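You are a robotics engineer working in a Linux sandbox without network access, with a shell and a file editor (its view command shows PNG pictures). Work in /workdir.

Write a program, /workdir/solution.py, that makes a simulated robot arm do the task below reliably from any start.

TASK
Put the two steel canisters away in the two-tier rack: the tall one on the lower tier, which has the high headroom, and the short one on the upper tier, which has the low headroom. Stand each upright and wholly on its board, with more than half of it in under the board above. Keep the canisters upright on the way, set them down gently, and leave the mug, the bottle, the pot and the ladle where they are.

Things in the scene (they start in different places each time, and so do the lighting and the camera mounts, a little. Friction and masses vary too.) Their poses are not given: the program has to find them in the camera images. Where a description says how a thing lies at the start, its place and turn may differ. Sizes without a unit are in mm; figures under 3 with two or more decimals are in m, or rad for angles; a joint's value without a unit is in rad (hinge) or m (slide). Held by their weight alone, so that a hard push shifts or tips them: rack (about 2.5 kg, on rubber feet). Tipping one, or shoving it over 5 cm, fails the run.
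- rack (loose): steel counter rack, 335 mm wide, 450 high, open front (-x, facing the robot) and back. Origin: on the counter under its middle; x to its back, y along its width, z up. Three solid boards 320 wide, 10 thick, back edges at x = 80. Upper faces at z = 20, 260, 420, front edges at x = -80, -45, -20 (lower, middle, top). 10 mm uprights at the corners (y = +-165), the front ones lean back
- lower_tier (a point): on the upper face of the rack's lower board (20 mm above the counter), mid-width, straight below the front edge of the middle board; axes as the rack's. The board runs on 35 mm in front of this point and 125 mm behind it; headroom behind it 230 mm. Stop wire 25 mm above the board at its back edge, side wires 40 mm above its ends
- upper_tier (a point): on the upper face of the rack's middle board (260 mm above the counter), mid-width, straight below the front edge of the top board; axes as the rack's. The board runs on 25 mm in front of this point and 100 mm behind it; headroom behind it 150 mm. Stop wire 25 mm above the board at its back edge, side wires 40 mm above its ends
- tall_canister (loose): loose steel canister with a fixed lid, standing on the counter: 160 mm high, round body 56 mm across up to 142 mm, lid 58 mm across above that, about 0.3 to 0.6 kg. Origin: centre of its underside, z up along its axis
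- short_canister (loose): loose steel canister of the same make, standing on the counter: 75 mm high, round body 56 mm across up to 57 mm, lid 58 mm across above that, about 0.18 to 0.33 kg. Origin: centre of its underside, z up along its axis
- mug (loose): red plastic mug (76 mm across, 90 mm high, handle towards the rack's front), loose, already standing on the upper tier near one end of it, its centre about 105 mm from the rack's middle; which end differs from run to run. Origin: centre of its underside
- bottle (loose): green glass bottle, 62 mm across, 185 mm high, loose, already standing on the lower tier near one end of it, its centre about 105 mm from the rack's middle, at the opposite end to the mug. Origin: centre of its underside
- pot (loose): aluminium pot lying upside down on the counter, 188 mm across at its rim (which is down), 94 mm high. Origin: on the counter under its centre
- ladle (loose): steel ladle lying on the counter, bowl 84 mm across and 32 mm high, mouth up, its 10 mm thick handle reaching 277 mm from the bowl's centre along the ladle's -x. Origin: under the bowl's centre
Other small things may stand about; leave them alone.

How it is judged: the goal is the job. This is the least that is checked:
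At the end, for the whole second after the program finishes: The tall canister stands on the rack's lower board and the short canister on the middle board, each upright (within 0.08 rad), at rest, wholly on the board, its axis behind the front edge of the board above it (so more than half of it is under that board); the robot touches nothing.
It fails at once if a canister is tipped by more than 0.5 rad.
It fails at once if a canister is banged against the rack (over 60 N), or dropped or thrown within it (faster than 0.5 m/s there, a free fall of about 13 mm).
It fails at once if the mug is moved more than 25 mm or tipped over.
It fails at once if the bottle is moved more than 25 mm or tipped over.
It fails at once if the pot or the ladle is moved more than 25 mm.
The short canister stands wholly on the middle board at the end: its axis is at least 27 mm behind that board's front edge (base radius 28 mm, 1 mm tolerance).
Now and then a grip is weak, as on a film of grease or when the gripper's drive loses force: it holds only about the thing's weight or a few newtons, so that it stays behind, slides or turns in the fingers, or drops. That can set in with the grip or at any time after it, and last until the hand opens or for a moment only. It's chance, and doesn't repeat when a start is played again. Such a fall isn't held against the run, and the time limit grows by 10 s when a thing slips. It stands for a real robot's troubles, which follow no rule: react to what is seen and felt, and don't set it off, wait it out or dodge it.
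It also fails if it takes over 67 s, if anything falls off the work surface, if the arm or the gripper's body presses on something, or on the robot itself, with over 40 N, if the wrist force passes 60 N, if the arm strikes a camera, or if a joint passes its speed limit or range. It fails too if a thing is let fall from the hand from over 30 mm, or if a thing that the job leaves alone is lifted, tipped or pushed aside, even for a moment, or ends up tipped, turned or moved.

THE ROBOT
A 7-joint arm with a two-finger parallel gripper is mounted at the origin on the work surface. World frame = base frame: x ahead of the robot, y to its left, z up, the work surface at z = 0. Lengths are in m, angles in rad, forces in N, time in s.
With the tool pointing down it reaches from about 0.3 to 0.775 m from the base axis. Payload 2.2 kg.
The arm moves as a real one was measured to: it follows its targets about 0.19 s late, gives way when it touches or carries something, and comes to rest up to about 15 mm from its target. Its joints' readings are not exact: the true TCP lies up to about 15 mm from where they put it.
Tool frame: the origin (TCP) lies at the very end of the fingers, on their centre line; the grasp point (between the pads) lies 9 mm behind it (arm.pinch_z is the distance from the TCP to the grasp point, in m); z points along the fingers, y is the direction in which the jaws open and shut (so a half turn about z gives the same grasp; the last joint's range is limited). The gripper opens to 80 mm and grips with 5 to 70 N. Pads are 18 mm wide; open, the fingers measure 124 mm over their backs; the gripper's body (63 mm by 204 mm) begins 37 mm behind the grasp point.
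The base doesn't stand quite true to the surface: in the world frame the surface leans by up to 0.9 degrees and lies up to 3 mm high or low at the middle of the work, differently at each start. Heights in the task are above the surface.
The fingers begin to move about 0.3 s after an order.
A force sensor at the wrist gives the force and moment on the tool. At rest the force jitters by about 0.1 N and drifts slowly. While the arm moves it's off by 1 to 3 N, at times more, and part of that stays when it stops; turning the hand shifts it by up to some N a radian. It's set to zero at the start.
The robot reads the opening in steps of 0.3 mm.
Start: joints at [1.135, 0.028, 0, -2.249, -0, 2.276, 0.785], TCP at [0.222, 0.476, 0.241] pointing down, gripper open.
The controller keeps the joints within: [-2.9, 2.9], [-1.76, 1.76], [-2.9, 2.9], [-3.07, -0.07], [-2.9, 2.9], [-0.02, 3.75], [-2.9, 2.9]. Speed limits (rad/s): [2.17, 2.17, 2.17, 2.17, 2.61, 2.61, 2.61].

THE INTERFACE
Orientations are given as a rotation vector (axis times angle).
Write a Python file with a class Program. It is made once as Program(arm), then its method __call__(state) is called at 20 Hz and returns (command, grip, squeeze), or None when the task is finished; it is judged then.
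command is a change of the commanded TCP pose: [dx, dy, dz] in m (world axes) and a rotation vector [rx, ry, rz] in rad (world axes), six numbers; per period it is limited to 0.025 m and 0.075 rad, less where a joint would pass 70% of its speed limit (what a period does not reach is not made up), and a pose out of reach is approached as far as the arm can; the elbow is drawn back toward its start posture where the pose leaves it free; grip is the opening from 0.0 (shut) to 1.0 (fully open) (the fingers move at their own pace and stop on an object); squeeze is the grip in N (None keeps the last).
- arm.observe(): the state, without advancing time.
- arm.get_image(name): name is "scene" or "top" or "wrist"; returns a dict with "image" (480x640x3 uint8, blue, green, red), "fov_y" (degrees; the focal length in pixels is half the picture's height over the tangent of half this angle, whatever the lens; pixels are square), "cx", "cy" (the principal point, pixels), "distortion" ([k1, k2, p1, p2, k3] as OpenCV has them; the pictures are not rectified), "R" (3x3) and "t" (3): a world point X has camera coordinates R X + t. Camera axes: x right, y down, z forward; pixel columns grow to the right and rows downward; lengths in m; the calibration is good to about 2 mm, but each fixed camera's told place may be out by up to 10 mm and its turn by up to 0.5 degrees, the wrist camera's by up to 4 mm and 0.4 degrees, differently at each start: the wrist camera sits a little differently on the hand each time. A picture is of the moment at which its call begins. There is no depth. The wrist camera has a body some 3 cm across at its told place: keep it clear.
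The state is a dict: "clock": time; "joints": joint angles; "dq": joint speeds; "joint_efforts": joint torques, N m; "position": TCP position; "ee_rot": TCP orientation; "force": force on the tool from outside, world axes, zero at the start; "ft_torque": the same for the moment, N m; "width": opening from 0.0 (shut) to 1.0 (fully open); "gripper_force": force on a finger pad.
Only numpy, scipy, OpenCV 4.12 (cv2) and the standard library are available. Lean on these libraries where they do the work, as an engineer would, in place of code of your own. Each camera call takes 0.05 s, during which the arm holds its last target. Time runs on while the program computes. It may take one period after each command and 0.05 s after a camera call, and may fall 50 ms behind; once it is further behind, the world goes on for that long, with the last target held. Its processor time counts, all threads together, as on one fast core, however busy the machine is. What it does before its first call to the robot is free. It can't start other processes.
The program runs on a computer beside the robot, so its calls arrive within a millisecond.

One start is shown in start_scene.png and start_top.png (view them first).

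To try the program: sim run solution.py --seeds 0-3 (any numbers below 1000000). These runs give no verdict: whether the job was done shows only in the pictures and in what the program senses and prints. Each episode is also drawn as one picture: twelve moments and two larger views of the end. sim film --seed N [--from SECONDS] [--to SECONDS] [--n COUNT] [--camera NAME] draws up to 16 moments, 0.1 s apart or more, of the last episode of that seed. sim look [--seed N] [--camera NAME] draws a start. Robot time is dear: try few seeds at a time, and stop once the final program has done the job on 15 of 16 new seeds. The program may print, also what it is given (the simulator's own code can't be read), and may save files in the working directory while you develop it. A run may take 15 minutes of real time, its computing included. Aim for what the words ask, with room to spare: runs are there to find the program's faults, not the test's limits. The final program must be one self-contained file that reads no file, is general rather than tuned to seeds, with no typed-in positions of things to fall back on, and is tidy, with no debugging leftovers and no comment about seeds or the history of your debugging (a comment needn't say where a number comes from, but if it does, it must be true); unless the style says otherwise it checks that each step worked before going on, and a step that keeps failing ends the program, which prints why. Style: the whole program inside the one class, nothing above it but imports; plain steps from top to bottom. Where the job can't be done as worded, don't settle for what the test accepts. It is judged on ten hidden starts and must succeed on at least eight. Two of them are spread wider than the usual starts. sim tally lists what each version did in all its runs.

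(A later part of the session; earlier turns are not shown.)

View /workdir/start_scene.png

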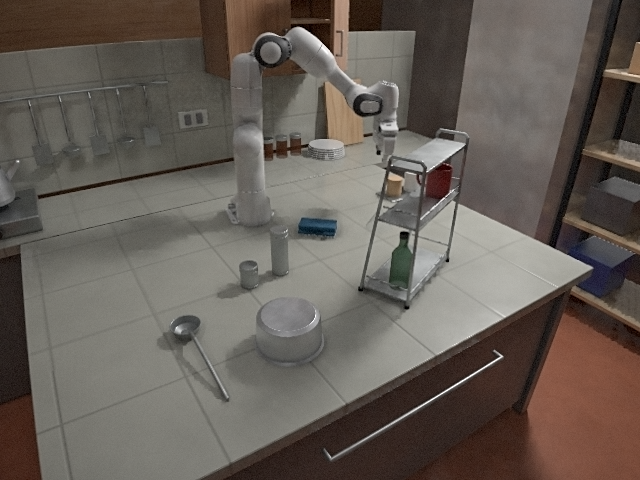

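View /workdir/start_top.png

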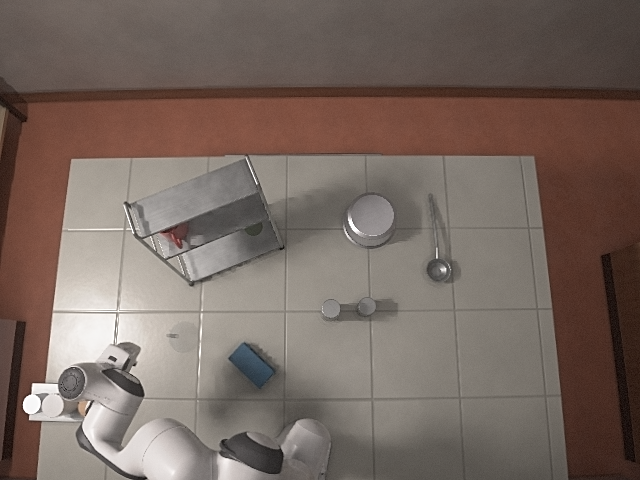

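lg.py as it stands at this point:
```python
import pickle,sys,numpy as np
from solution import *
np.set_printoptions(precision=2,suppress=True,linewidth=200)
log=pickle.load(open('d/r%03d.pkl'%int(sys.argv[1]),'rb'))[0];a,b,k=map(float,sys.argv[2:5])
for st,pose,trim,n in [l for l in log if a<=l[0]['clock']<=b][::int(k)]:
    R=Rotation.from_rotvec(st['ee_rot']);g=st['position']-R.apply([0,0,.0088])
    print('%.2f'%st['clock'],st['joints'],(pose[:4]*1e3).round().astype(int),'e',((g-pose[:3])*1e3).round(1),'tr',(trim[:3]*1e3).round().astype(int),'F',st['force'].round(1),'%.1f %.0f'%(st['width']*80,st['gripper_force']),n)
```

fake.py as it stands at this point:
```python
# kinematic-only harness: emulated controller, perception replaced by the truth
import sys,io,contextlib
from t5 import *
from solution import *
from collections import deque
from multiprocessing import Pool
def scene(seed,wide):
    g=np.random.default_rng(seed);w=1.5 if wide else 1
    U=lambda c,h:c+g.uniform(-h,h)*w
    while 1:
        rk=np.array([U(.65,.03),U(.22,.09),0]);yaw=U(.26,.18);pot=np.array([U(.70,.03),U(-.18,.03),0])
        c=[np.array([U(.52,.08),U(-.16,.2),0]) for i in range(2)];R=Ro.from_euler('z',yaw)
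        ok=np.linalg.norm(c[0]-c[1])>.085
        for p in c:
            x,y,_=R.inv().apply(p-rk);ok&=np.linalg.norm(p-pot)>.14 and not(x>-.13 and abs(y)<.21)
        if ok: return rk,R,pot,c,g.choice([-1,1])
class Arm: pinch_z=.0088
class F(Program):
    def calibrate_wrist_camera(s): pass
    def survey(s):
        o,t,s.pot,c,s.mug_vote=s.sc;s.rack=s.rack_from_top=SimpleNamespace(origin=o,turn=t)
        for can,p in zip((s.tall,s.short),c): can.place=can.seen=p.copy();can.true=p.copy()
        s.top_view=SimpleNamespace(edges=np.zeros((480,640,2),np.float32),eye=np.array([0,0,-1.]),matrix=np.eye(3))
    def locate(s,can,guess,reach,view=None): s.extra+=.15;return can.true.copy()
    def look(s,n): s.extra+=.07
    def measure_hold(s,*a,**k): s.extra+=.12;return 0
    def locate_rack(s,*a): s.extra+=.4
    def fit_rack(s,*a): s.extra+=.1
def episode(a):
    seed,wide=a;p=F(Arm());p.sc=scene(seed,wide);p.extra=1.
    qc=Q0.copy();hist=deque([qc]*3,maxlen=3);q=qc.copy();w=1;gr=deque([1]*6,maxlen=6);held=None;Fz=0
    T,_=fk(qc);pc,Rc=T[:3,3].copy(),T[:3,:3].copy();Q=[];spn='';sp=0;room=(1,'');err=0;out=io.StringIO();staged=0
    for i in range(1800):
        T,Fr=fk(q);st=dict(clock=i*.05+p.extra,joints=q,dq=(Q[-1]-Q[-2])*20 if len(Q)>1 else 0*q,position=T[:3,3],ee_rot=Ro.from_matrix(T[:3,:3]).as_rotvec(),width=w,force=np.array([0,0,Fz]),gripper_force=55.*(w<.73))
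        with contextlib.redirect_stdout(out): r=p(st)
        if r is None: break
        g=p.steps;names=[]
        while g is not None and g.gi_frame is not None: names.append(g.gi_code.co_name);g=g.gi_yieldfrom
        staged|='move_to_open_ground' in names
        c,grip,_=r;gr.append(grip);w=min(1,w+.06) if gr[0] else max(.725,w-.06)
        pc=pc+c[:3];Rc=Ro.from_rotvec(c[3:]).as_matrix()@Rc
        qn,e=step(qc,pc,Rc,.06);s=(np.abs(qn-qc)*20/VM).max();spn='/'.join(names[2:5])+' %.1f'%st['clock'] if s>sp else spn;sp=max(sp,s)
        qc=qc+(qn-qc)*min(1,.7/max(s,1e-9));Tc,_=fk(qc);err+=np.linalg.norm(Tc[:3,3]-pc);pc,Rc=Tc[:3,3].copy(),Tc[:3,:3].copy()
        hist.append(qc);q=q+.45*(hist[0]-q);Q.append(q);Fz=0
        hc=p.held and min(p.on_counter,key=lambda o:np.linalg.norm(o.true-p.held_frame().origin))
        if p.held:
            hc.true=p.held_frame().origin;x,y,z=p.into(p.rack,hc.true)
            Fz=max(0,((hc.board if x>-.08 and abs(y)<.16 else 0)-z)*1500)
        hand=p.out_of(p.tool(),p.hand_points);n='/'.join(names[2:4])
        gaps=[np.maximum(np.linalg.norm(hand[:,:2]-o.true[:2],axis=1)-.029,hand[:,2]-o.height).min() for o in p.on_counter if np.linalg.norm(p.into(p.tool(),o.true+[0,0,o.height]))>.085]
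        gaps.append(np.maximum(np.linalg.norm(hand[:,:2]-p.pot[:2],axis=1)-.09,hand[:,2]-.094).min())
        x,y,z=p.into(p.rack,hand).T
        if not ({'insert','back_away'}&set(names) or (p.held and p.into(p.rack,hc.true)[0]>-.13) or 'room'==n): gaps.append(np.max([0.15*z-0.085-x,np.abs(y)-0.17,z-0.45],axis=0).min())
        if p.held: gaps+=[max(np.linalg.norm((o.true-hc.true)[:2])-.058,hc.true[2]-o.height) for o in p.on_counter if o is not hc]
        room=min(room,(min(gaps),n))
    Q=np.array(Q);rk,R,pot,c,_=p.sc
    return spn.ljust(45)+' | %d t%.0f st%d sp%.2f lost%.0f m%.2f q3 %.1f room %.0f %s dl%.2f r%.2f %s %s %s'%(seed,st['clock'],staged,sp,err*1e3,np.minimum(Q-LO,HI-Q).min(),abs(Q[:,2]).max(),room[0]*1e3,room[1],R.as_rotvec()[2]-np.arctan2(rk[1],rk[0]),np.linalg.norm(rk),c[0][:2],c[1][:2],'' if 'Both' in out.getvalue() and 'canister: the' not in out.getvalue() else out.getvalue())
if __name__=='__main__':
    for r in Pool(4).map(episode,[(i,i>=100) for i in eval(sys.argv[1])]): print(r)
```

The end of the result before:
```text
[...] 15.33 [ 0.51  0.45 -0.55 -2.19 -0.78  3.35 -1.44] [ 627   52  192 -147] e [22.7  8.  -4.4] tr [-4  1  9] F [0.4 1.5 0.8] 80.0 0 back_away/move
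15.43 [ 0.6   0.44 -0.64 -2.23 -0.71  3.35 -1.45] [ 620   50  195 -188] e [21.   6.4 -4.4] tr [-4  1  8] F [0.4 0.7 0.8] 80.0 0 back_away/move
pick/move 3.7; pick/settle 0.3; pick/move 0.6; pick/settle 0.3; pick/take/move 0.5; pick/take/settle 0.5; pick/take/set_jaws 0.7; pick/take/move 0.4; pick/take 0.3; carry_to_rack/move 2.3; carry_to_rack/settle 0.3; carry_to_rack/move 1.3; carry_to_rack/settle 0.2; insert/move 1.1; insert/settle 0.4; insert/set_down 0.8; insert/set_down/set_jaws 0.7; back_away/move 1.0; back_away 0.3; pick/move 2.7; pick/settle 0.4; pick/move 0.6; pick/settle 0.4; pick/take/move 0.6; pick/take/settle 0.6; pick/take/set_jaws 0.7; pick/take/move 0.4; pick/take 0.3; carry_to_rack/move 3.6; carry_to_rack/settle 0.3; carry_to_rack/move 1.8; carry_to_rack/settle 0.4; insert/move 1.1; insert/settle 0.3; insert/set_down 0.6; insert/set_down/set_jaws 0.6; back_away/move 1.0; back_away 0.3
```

```bash
cd /workdir; python3 lg.py 19 15.4 33 6 | cut -c1-130; sim film --seed 16 --from 15 --to 32 --n 12
```

View /workdir/pics/part_0_16.png

```text
15.43 [ 0.6   0.44 -0.64 -2.23 -0.71  3.35 -1.45] [ 620   50  195 -188] e [21.   6.4 -4.4] tr [-4  1  8] F [0.4 0.7 0.8] 80.0 0 ba
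15.73 [ 0.83  0.43 -0.83 -2.32 -0.54  3.35 -1.48] [ 618   50  196 -206] e [ 4.6  2.9 -0.7] tr [-4  0  6] F [0.3 1.  0.6] 80.0 0 ba
16.18 [ 0.89  0.43 -0.88 -2.35 -0.43  3.34 -1.53] [ 610   48  202 -259] e [ 6.8 -0.2 -4.9] tr [-5 -1  6] F [0.7 0.9 0.6] 80.0 0 fe
16.48 [ 1.08  0.43 -1.04 -2.38 -0.33  3.26 -1.53] [ 580   41  229 -485] e [ 27.1   1.4 -20.9] tr [-3  3  3] F [1.2 0.4 0.3] 80.0 0
16.78 [ 1.43  0.44 -1.32 -2.45 -0.2   3.12 -1.45] [ 561   31  247 -642] e [ 18.9  16.1 -17.7] tr [ 1  3 -3] F [0.4 1.1 0.7] 80.0 0
17.08 [ 1.6   0.5  -1.49 -2.48 -0.12  3.01 -1.37] [ 544  -16  260 -839] e [ 16.9  40.2 -17.3] tr [1 3 0] F [0.9 0.9 0.3] 80.0 0 fe
17.38 [ 1.65  0.56 -1.6  -2.5  -0.06  2.92 -1.31] [  531  -101   260 -1021] e [16.2 77.1 -2.9] tr [ 1 11  2] F [0.7 1.2 1.4] 80.0 
17.68 [ 1.55  0.59 -1.64 -2.52 -0.04  2.88 -1.29] [  505  -185   260 -1200] e [23.3 81.5 -0.2] tr [ 2 19  3] F [1.  0.5 0.5] 80.0 
17.98 [ 1.41  0.59 -1.65 -2.52 -0.03  2.86 -1.28] [  479  -243   231 -1332] e [24.7 62.9 27.8] tr [ 5 22  3] F [-0.1 -0.8  1.4] 80
18.28 [ 1.19  0.6  -1.5  -2.52 -0.02  2.91 -1.23] [  475  -253   150 -1354] e [ 9.6 27.5 71. ] tr [ 5 16  9] F [ 0.7 -0.7  1. ] 80
18.58 [ 0.95  0.69 -1.25 -2.52  0.01  3.05 -1.14] [  475  -253   118 -1354] e [ 1.  14.6 35.7] tr [ 1  8 15] F [1.1 0.  0.1] 80.0 
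18.88 [ 0.87  0.75 -1.16 -2.51  0.02  3.1  -1.11] [  475  -253   118 -1354] e [-3.5  5.2 10.4] tr [4 1 9] F [ 0.  -0.3  0.3] 80.0 
19.23 [ 0.81  0.75 -1.12 -2.49  0.02  3.12 -1.11] [  489  -261   112 -1354] e [-13.2   7.9   9.3] tr [5 0 4] F [ 0.  -0.3  0.5] 80
19.53 [ 0.74  0.77 -1.06 -2.44  0.02  3.13 -1.11] [  496  -279    91 -1354] e [-6.6 18.9 20.2] tr [1 0 4] F [1.4 0.2 1. ] 80.0 0 f
19.83 [ 0.65  0.82 -1.01 -2.39  0.02  3.15 -1.11] [  496  -279    91 -1354] e [-4.4  0.5  4.7] tr [4 0 3] F [ 0.1 -0.2 -0.1] 80.0 
20.18 [ 0.64  0.82 -0.99 -2.38  0.02  3.15 -1.11] [  498  -287    82 -1354] e [-0.1 10.1  9.8] tr [ 4 -1  1] F [0.6 0.4 0.8] 80.0 
20.48 [ 0.58  0.84 -0.96 -2.36  0.02  3.18 -1.11] [  499  -297    69 -1354] e [-2.7  9.8 12.1] tr [ 4 -1  3] F [ 0.5 -0.   0.3] 80
20.78 [ 0.54  0.87 -0.93 -2.33  0.02  3.19 -1.11] [  499  -297    69 -1354] e [-0.8  0.6  2.9] tr [5 0 2] F [0.4 0.  0.4] 80.0 0 f
21.08 [ 0.54  0.88 -0.93 -2.32  0.02  3.19 -1.11] [  499  -297    69 -1354] e [1.  2.  0.5] tr [ 4 -2  1] F [0.2 0.3 0.5] 80.0 0 f
21.38 [ 0.53  0.88 -0.93 -2.32  0.02  3.19 -1.11] [  499  -297    69 -1354] e [-0.2 -0.6  0.2] tr [ 4 -2  0] F [ 0.1 -0.4  0.7] 80
21.68 [ 0.53  0.88 -0.92 -2.32  0.02  3.19 -1.11] [  499  -297    69 -1354] e [ 0.3  0.2 -0.3] tr [ 4 -2  0] F [0.3 0.1 0.6] 64.4 
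22.03 [ 0.53  0.88 -0.92 -2.32  0.02  3.19 -1.11] [  499  -297    79 -1354] e [  0.4   0.2 -10.3] tr [ 4 -2  1] F [ 0.4 -0.2  0.7]
22.33 [ 0.54  0.87 -0.93 -2.32  0.02  3.19 -1.11] [  499  -297    91 -1354] e [  1.4  -2.6 -17.5] tr [ 3 -1  2] F [ 0.2  0.1 -1.5]
22.68 [ 0.55  0.85 -0.96 -2.33  0.02  3.19 -1.13] [  499  -297    95 -1354] e [ 5.4 -2.6 -8. ] tr [0 2 8] F [ 0.2  0.  -1.1] 56.3 
22.98 [ 0.59  0.82 -0.99 -2.34  0.02  3.16 -1.14] [  499  -297   141 -1354] e [  2.1  -2.  -41.4] tr [-3  3  7] F [ 0.   0.2 -1.9]
23.28 [ 0.7   0.74 -1.13 -2.36 -0.01  3.06 -1.18] [  500  -297   216 -1353] e [  4.3  -4.3 -62.9] tr [-6  6 -1] F [ 0.6 -1.1 -0.2]
23.58 [ 0.89  0.61 -1.35 -2.38 -0.06  2.93 -1.24] [  509  -270   267 -1299] e [ -6.8 -23.3 -43.2] tr [-9  7 -9] F [ 0.  -1.  -0.3]
23.88 [ 1.1   0.53 -1.51 -2.41 -0.09  2.86 -1.27] [  529  -212   290 -1183] e [-19.4 -46.9 -31.8] tr [-11  -1 -11] F [ 0.4 -0.1 -1
24.18 [ 1.32  0.52 -1.63 -2.41 -0.1   2.8  -1.29] [  543  -149   311 -1067] e [-16.4 -55.1 -26.4] tr [-10  -9  -5] F [ 0.5 -0.  -1
24.48 [ 1.53  0.52 -1.75 -2.41 -0.1   2.76 -1.33] [ 550  -85  331 -953] e [-10.  -63.1 -22.5] tr [ -9 -16  -3] F [ 0.3 -0.4 -2.4] 
24.78 [ 1.72  0.52 -1.83 -2.41 -0.06  2.73 -1.39] [ 550  -20  351 -837] e [ -2.4 -67.2 -25. ] tr [ -7 -18  -1] F [ 0.4 -0.4 -1.6] 
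25.08 [ 1.9   0.56 -1.91 -2.41  0.    2.68 -1.44] [ 544   41  370 -714] e [  3.5 -64.6 -25. ] tr [ -5 -19   2] F [ 1.2  0.8 -1.5] 
25.38 [ 2.06  0.6  -1.96 -2.41  0.05  2.66 -1.52] [ 551   70  379 -514] e [ -8.4 -37.3 -12.4] tr [ -3 -18   5] F [-0.7  1.3 -1.2] 
25.68 [ 2.13  0.57 -2.01 -2.41  0.09  2.71 -1.7 ] [ 570   75  379 -255] e [-22.6 -17.5   2.4] tr [ -1 -11   5] F [ 0.2  0.5 -1. ] 
25.98 [ 2.19  0.43 -2.06 -2.41  0.13  2.83 -1.97] [583  78 379 -88] e [-17.6 -11.9   1.4] tr [ 1 -3  2] F [ 0.7  0.4 -0.9] 56.3 55
26.28 [ 2.23  0.31 -2.09 -2.39  0.21  2.88 -2.2 ] [584  78 379 -70] e [-4.7 -4.8 -6. ] tr [4 2 5] F [ 0.9  0.3 -1.4] 56.3 55 carry
26.81 [ 2.22  0.29 -2.06 -2.37  0.3   2.89 -2.32] [590  82 376 -48] e [-5.7  0.9  0.7] tr [5 3 8] F [ 1.   0.8 -1. ] 56.3 55 carry
27.11 [ 2.13  0.28 -1.97 -2.35  0.3   2.91 -2.35] [609  92 368  20] e [-17.3  -7.3   5.9] tr [ 5  0 10] F [ 0.3  0.9 -1.1] 56.3 55
27.41 [ 1.97  0.23 -1.8  -2.31  0.29  2.93 -2.4 ] [627 102 359  88] e [-20.7  -9.5   6.1] tr [ 5 -2 13] F [ 0.3  0.7 -0.7] 56.3 55
27.71 [ 1.61  0.16 -1.43 -2.26  0.23  2.96 -2.43] [640 109 353 135] e [-13.8  -8.   -0.7] tr [ 5 -3 19] F [ 0.4  1.4 -1.4] 56.3 55
28.01 [ 1.32  0.13 -1.15 -2.21  0.28  2.96 -2.52] [651 115 348 174] e [-9.5 -9.5 10.3] tr [ 4  0 18] F [ 0.1  1.  -1. ] 56.3 55 ca
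28.31 [ 1.11  0.14 -0.91 -2.17  0.39  2.96 -2.66] [659 120 343 206] e [-11.3  -2.7   9.9] tr [ 4 -1 14] F [ 0.2  1.6 -0.9] 56.3 55
28.61 [ 0.99  0.17 -0.79 -2.15  0.4   2.96 -2.68] [659 120 343 206] e [-3.3 -3.   2.4] tr [ 7  0 10] F [ 0.5  0.8 -1.5] 56.3 55 ca
28.96 [ 0.9   0.18 -0.7  -2.13  0.39  2.96 -2.68] [669 124 338 204] e [-8.8 -2.7  5.4] tr [ 7  0 10] F [ 0.4  0.7 -1.6] 56.3 55 in
29.26 [ 0.81  0.2  -0.62 -2.1   0.38  2.96 -2.68] [685 129 332 200] e [-16.2  -5.6   7.2] tr [ 6  0 10] F [ 0.7  1.4 -1.2] 56.3 55
29.56 [ 0.74  0.25 -0.55 -2.05  0.37  2.96 -2.66] [702 135 332 196] e [-17.7  -6.2   2. ] tr [6 0 8] F [ 0.2  1.2 -1.9] 56.3 55 in
29.86 [ 0.68  0.3  -0.49 -1.98  0.34  2.93 -2.62] [710 137 332 194] e [-9.  -3.   0.3] tr [6 0 8] F [-0.1  1.4 -0.9] 56.3 55 inser
30.21 [ 0.63  0.32 -0.44 -1.95  0.3   2.93 -2.58] [710 137 330 194] e [-0.6 -1.1  0.9] tr [7 1 8] F [-0.1  0.9 -1.5] 56.3 55 inser
30.51 [ 0.59  0.32 -0.4  -1.95  0.27  2.93 -2.56] [710 137 325 194] e [ 0.2 -0.1  4.6] tr [7 1 9] F [ 0.1  0.9 -1.1] 56.3 55 inser
30.86 [ 0.55  0.32 -0.37 -1.94  0.24  2.93 -2.54] [711 137 328 194] e [1.  0.  1.1] tr [6 1 8] F [ 0.2  0.8 -0. ] 56.3 55 insert/s
31.16 [ 0.53  0.32 -0.34 -1.94  0.21  2.93 -2.51] [711 137 328 194] e [1.8 0.1 0.6] tr [5 1 7] F [0.8 0.9 0.9] 67.1 0 insert/set_d
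31.46 [ 0.5   0.32 -0.32 -1.94  0.18  2.93 -2.49] [692 134 335 189] e [20.8  3.5 -7.7] tr [3 1 8] F [0.4 0.8 0.2] 80.0 0 back_away
31.76 [ 0.52  0.27 -0.34 -1.99  0.07  2.93 -2.38] [669 129 343  76] e [31.3  4.  -6.2] tr [1 1 6] F [0.4 1.1 0.6] 80.0 0 back_away
32.06 [ 0.64  0.19 -0.47 -2.08 -0.19  2.93 -2.06] [648 126 350 -49] e [25.1  5.  -5.5] tr [-3  2  4] F [0.9 1.  1.4] 80.0 0 back_a
32.36 [ 0.71  0.11 -0.54 -2.14 -0.47  2.9  -1.72] [ 638  124  354 -109] e [11.1  4.2 -5.5] tr [-3  0  4] F [0.3 1.  0.1] 80.0 0 ba
picture: /workdir/pics/part_1_16.png
```

```text
The path /workdir/pics/part_0_16.png does not exist. Please provide a valid path.
```

View /workdir/pics/part_1_16.png

```bash
cd /workdir; python3 - <<'E'
d=open('fake.py').read()
d=d.replace("U(.65,.03),U(.22,.09)","U(.655,.06),U(.2,.115)").replace("U(.26,.18)","U(.26,.16)").replace("U(.52,.08),U(-.16,.2)","U(.475,.125),U(-.17,.21)").replace("ok=np.linalg.norm(c[0]-c[1])>.085","ok=np.linalg.norm(c[0]-c[1])>.085 and .58<np.linalg.norm(rk)<.77 and all(.37<np.linalg.norm(p)<.68 for p in c)")
d=d.replace("gr.append(grip);w=min(1,w+.06) if gr[0] else","gr.append(grip);w=min(1,w+.06) if gr[0]>.9 else")
d=d.replace("        room=min(room","""        L=np.vstack([np.linspace(Fr[2][:3,3],Fr[3][:3,3],2),np.linspace(Fr[3][:3,3],Fr[4][:3,3],6),Fr[6][:3,3]]);x,y,z=p.into(p.rack,L).T
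        dv=np.maximum(0,[np.where(z<.26,.15*z-.085,-.045)-x,np.abs(y)-.17,z-.45]);link=min(link,np.linalg.norm(dv,axis=0).min()-.06,z.min()-.06)
        emax=max(emax,np.linalg.norm(p.pose[:3]-p.tool().origin))
        room=min(room""").replace("Q=[];spn","link=1;emax=0;Q=[];spn").replace("spn.ljust(45)+'","spn.ljust(32)+' link %.0f e %.0f'%(link*1e3,emax*1e3)+'")
d=d.replace("def locate(s,can,guess,reach,view=None)","def locate(s,can,guess,reach,view=None,least=0)").replace("and 'canister: the' not in out.getvalue()","and out.getvalue().count('canister:')==2")
open('fake.py','w').write(d)
E
export OMP_NUM_THREADS=1; time python3 fake.py "range(0,200)" > f.txt 2>&1; grep -c "|" f.txt; grep -v -E "q3 0\.[0-9]" f.txt | cut -c1-190; echo; grep -E "link (-|[0-3]?[0-9] )|room (-|[0-5] )" f.txt | cut -c1-190
```

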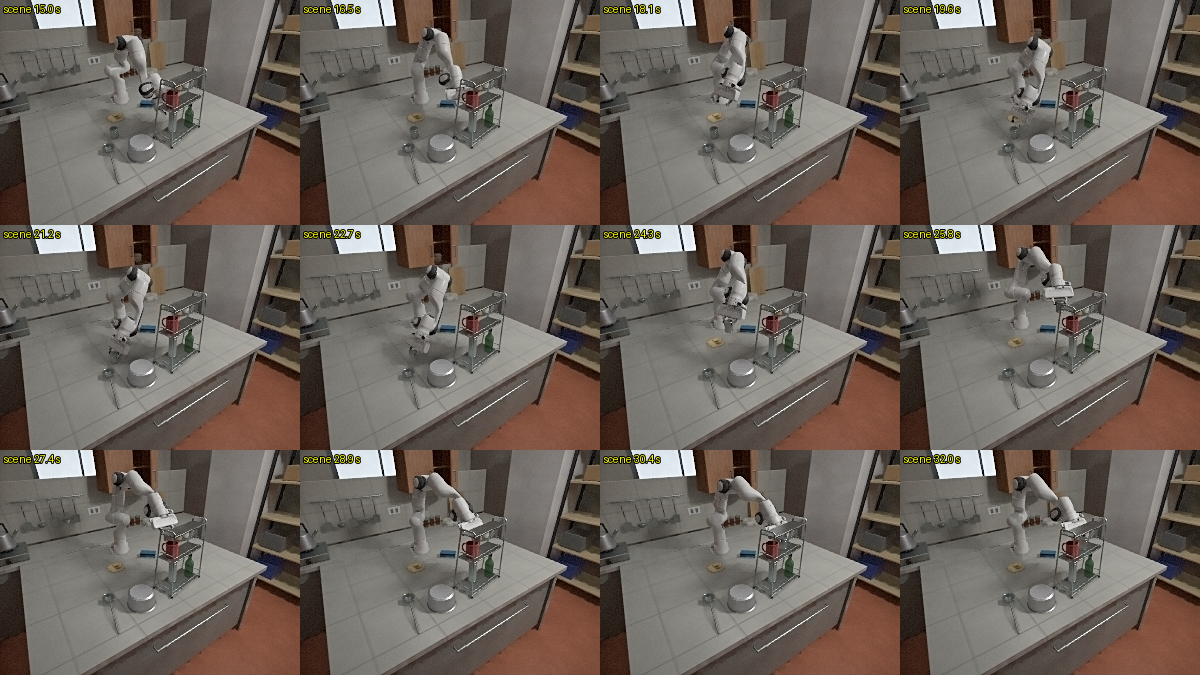

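```text
1
multiprocessing.pool.RemoteTraceback: 
"""
Traceback (most recent call last):
  File "/workdir/fake.py", line 60, in episode
    return spn.ljust(32)+' link %.0f e %.0f'%(link*1e3,emax*1e3)+' | %d t%.0f st%d sp%.2f lost%.0f m%.2f q3 %.1f room %.0f %s dl%.2f r%.2f %s %s %s'%(seed,st['clock'],staged,sp,err*1e3,np.mi
                                                                                                                                                                                              
ValueError: operands could not be broadcast together with shapes (0,) (7,) 
"""

The above exception was the direct cause of the following exception:

Traceback (most recent call last):
  File "/workdir/fake.py", line 62, in <module>
    for r in Pool(4).map(episode,[(i,i>=100) for i in eval(sys.argv[1])]): print(r)
             ~~~~~~~~~~~^^^^^^^^^^^^^^^^^^^^^^^^^^^^^^^^^^^^^^^^^^^^^^^^^
ValueError: operands could not be broadcast together with shapes (0,) (7,) 


real	0m58.812s
user	3m31.316s
sys	0m0.111s
```

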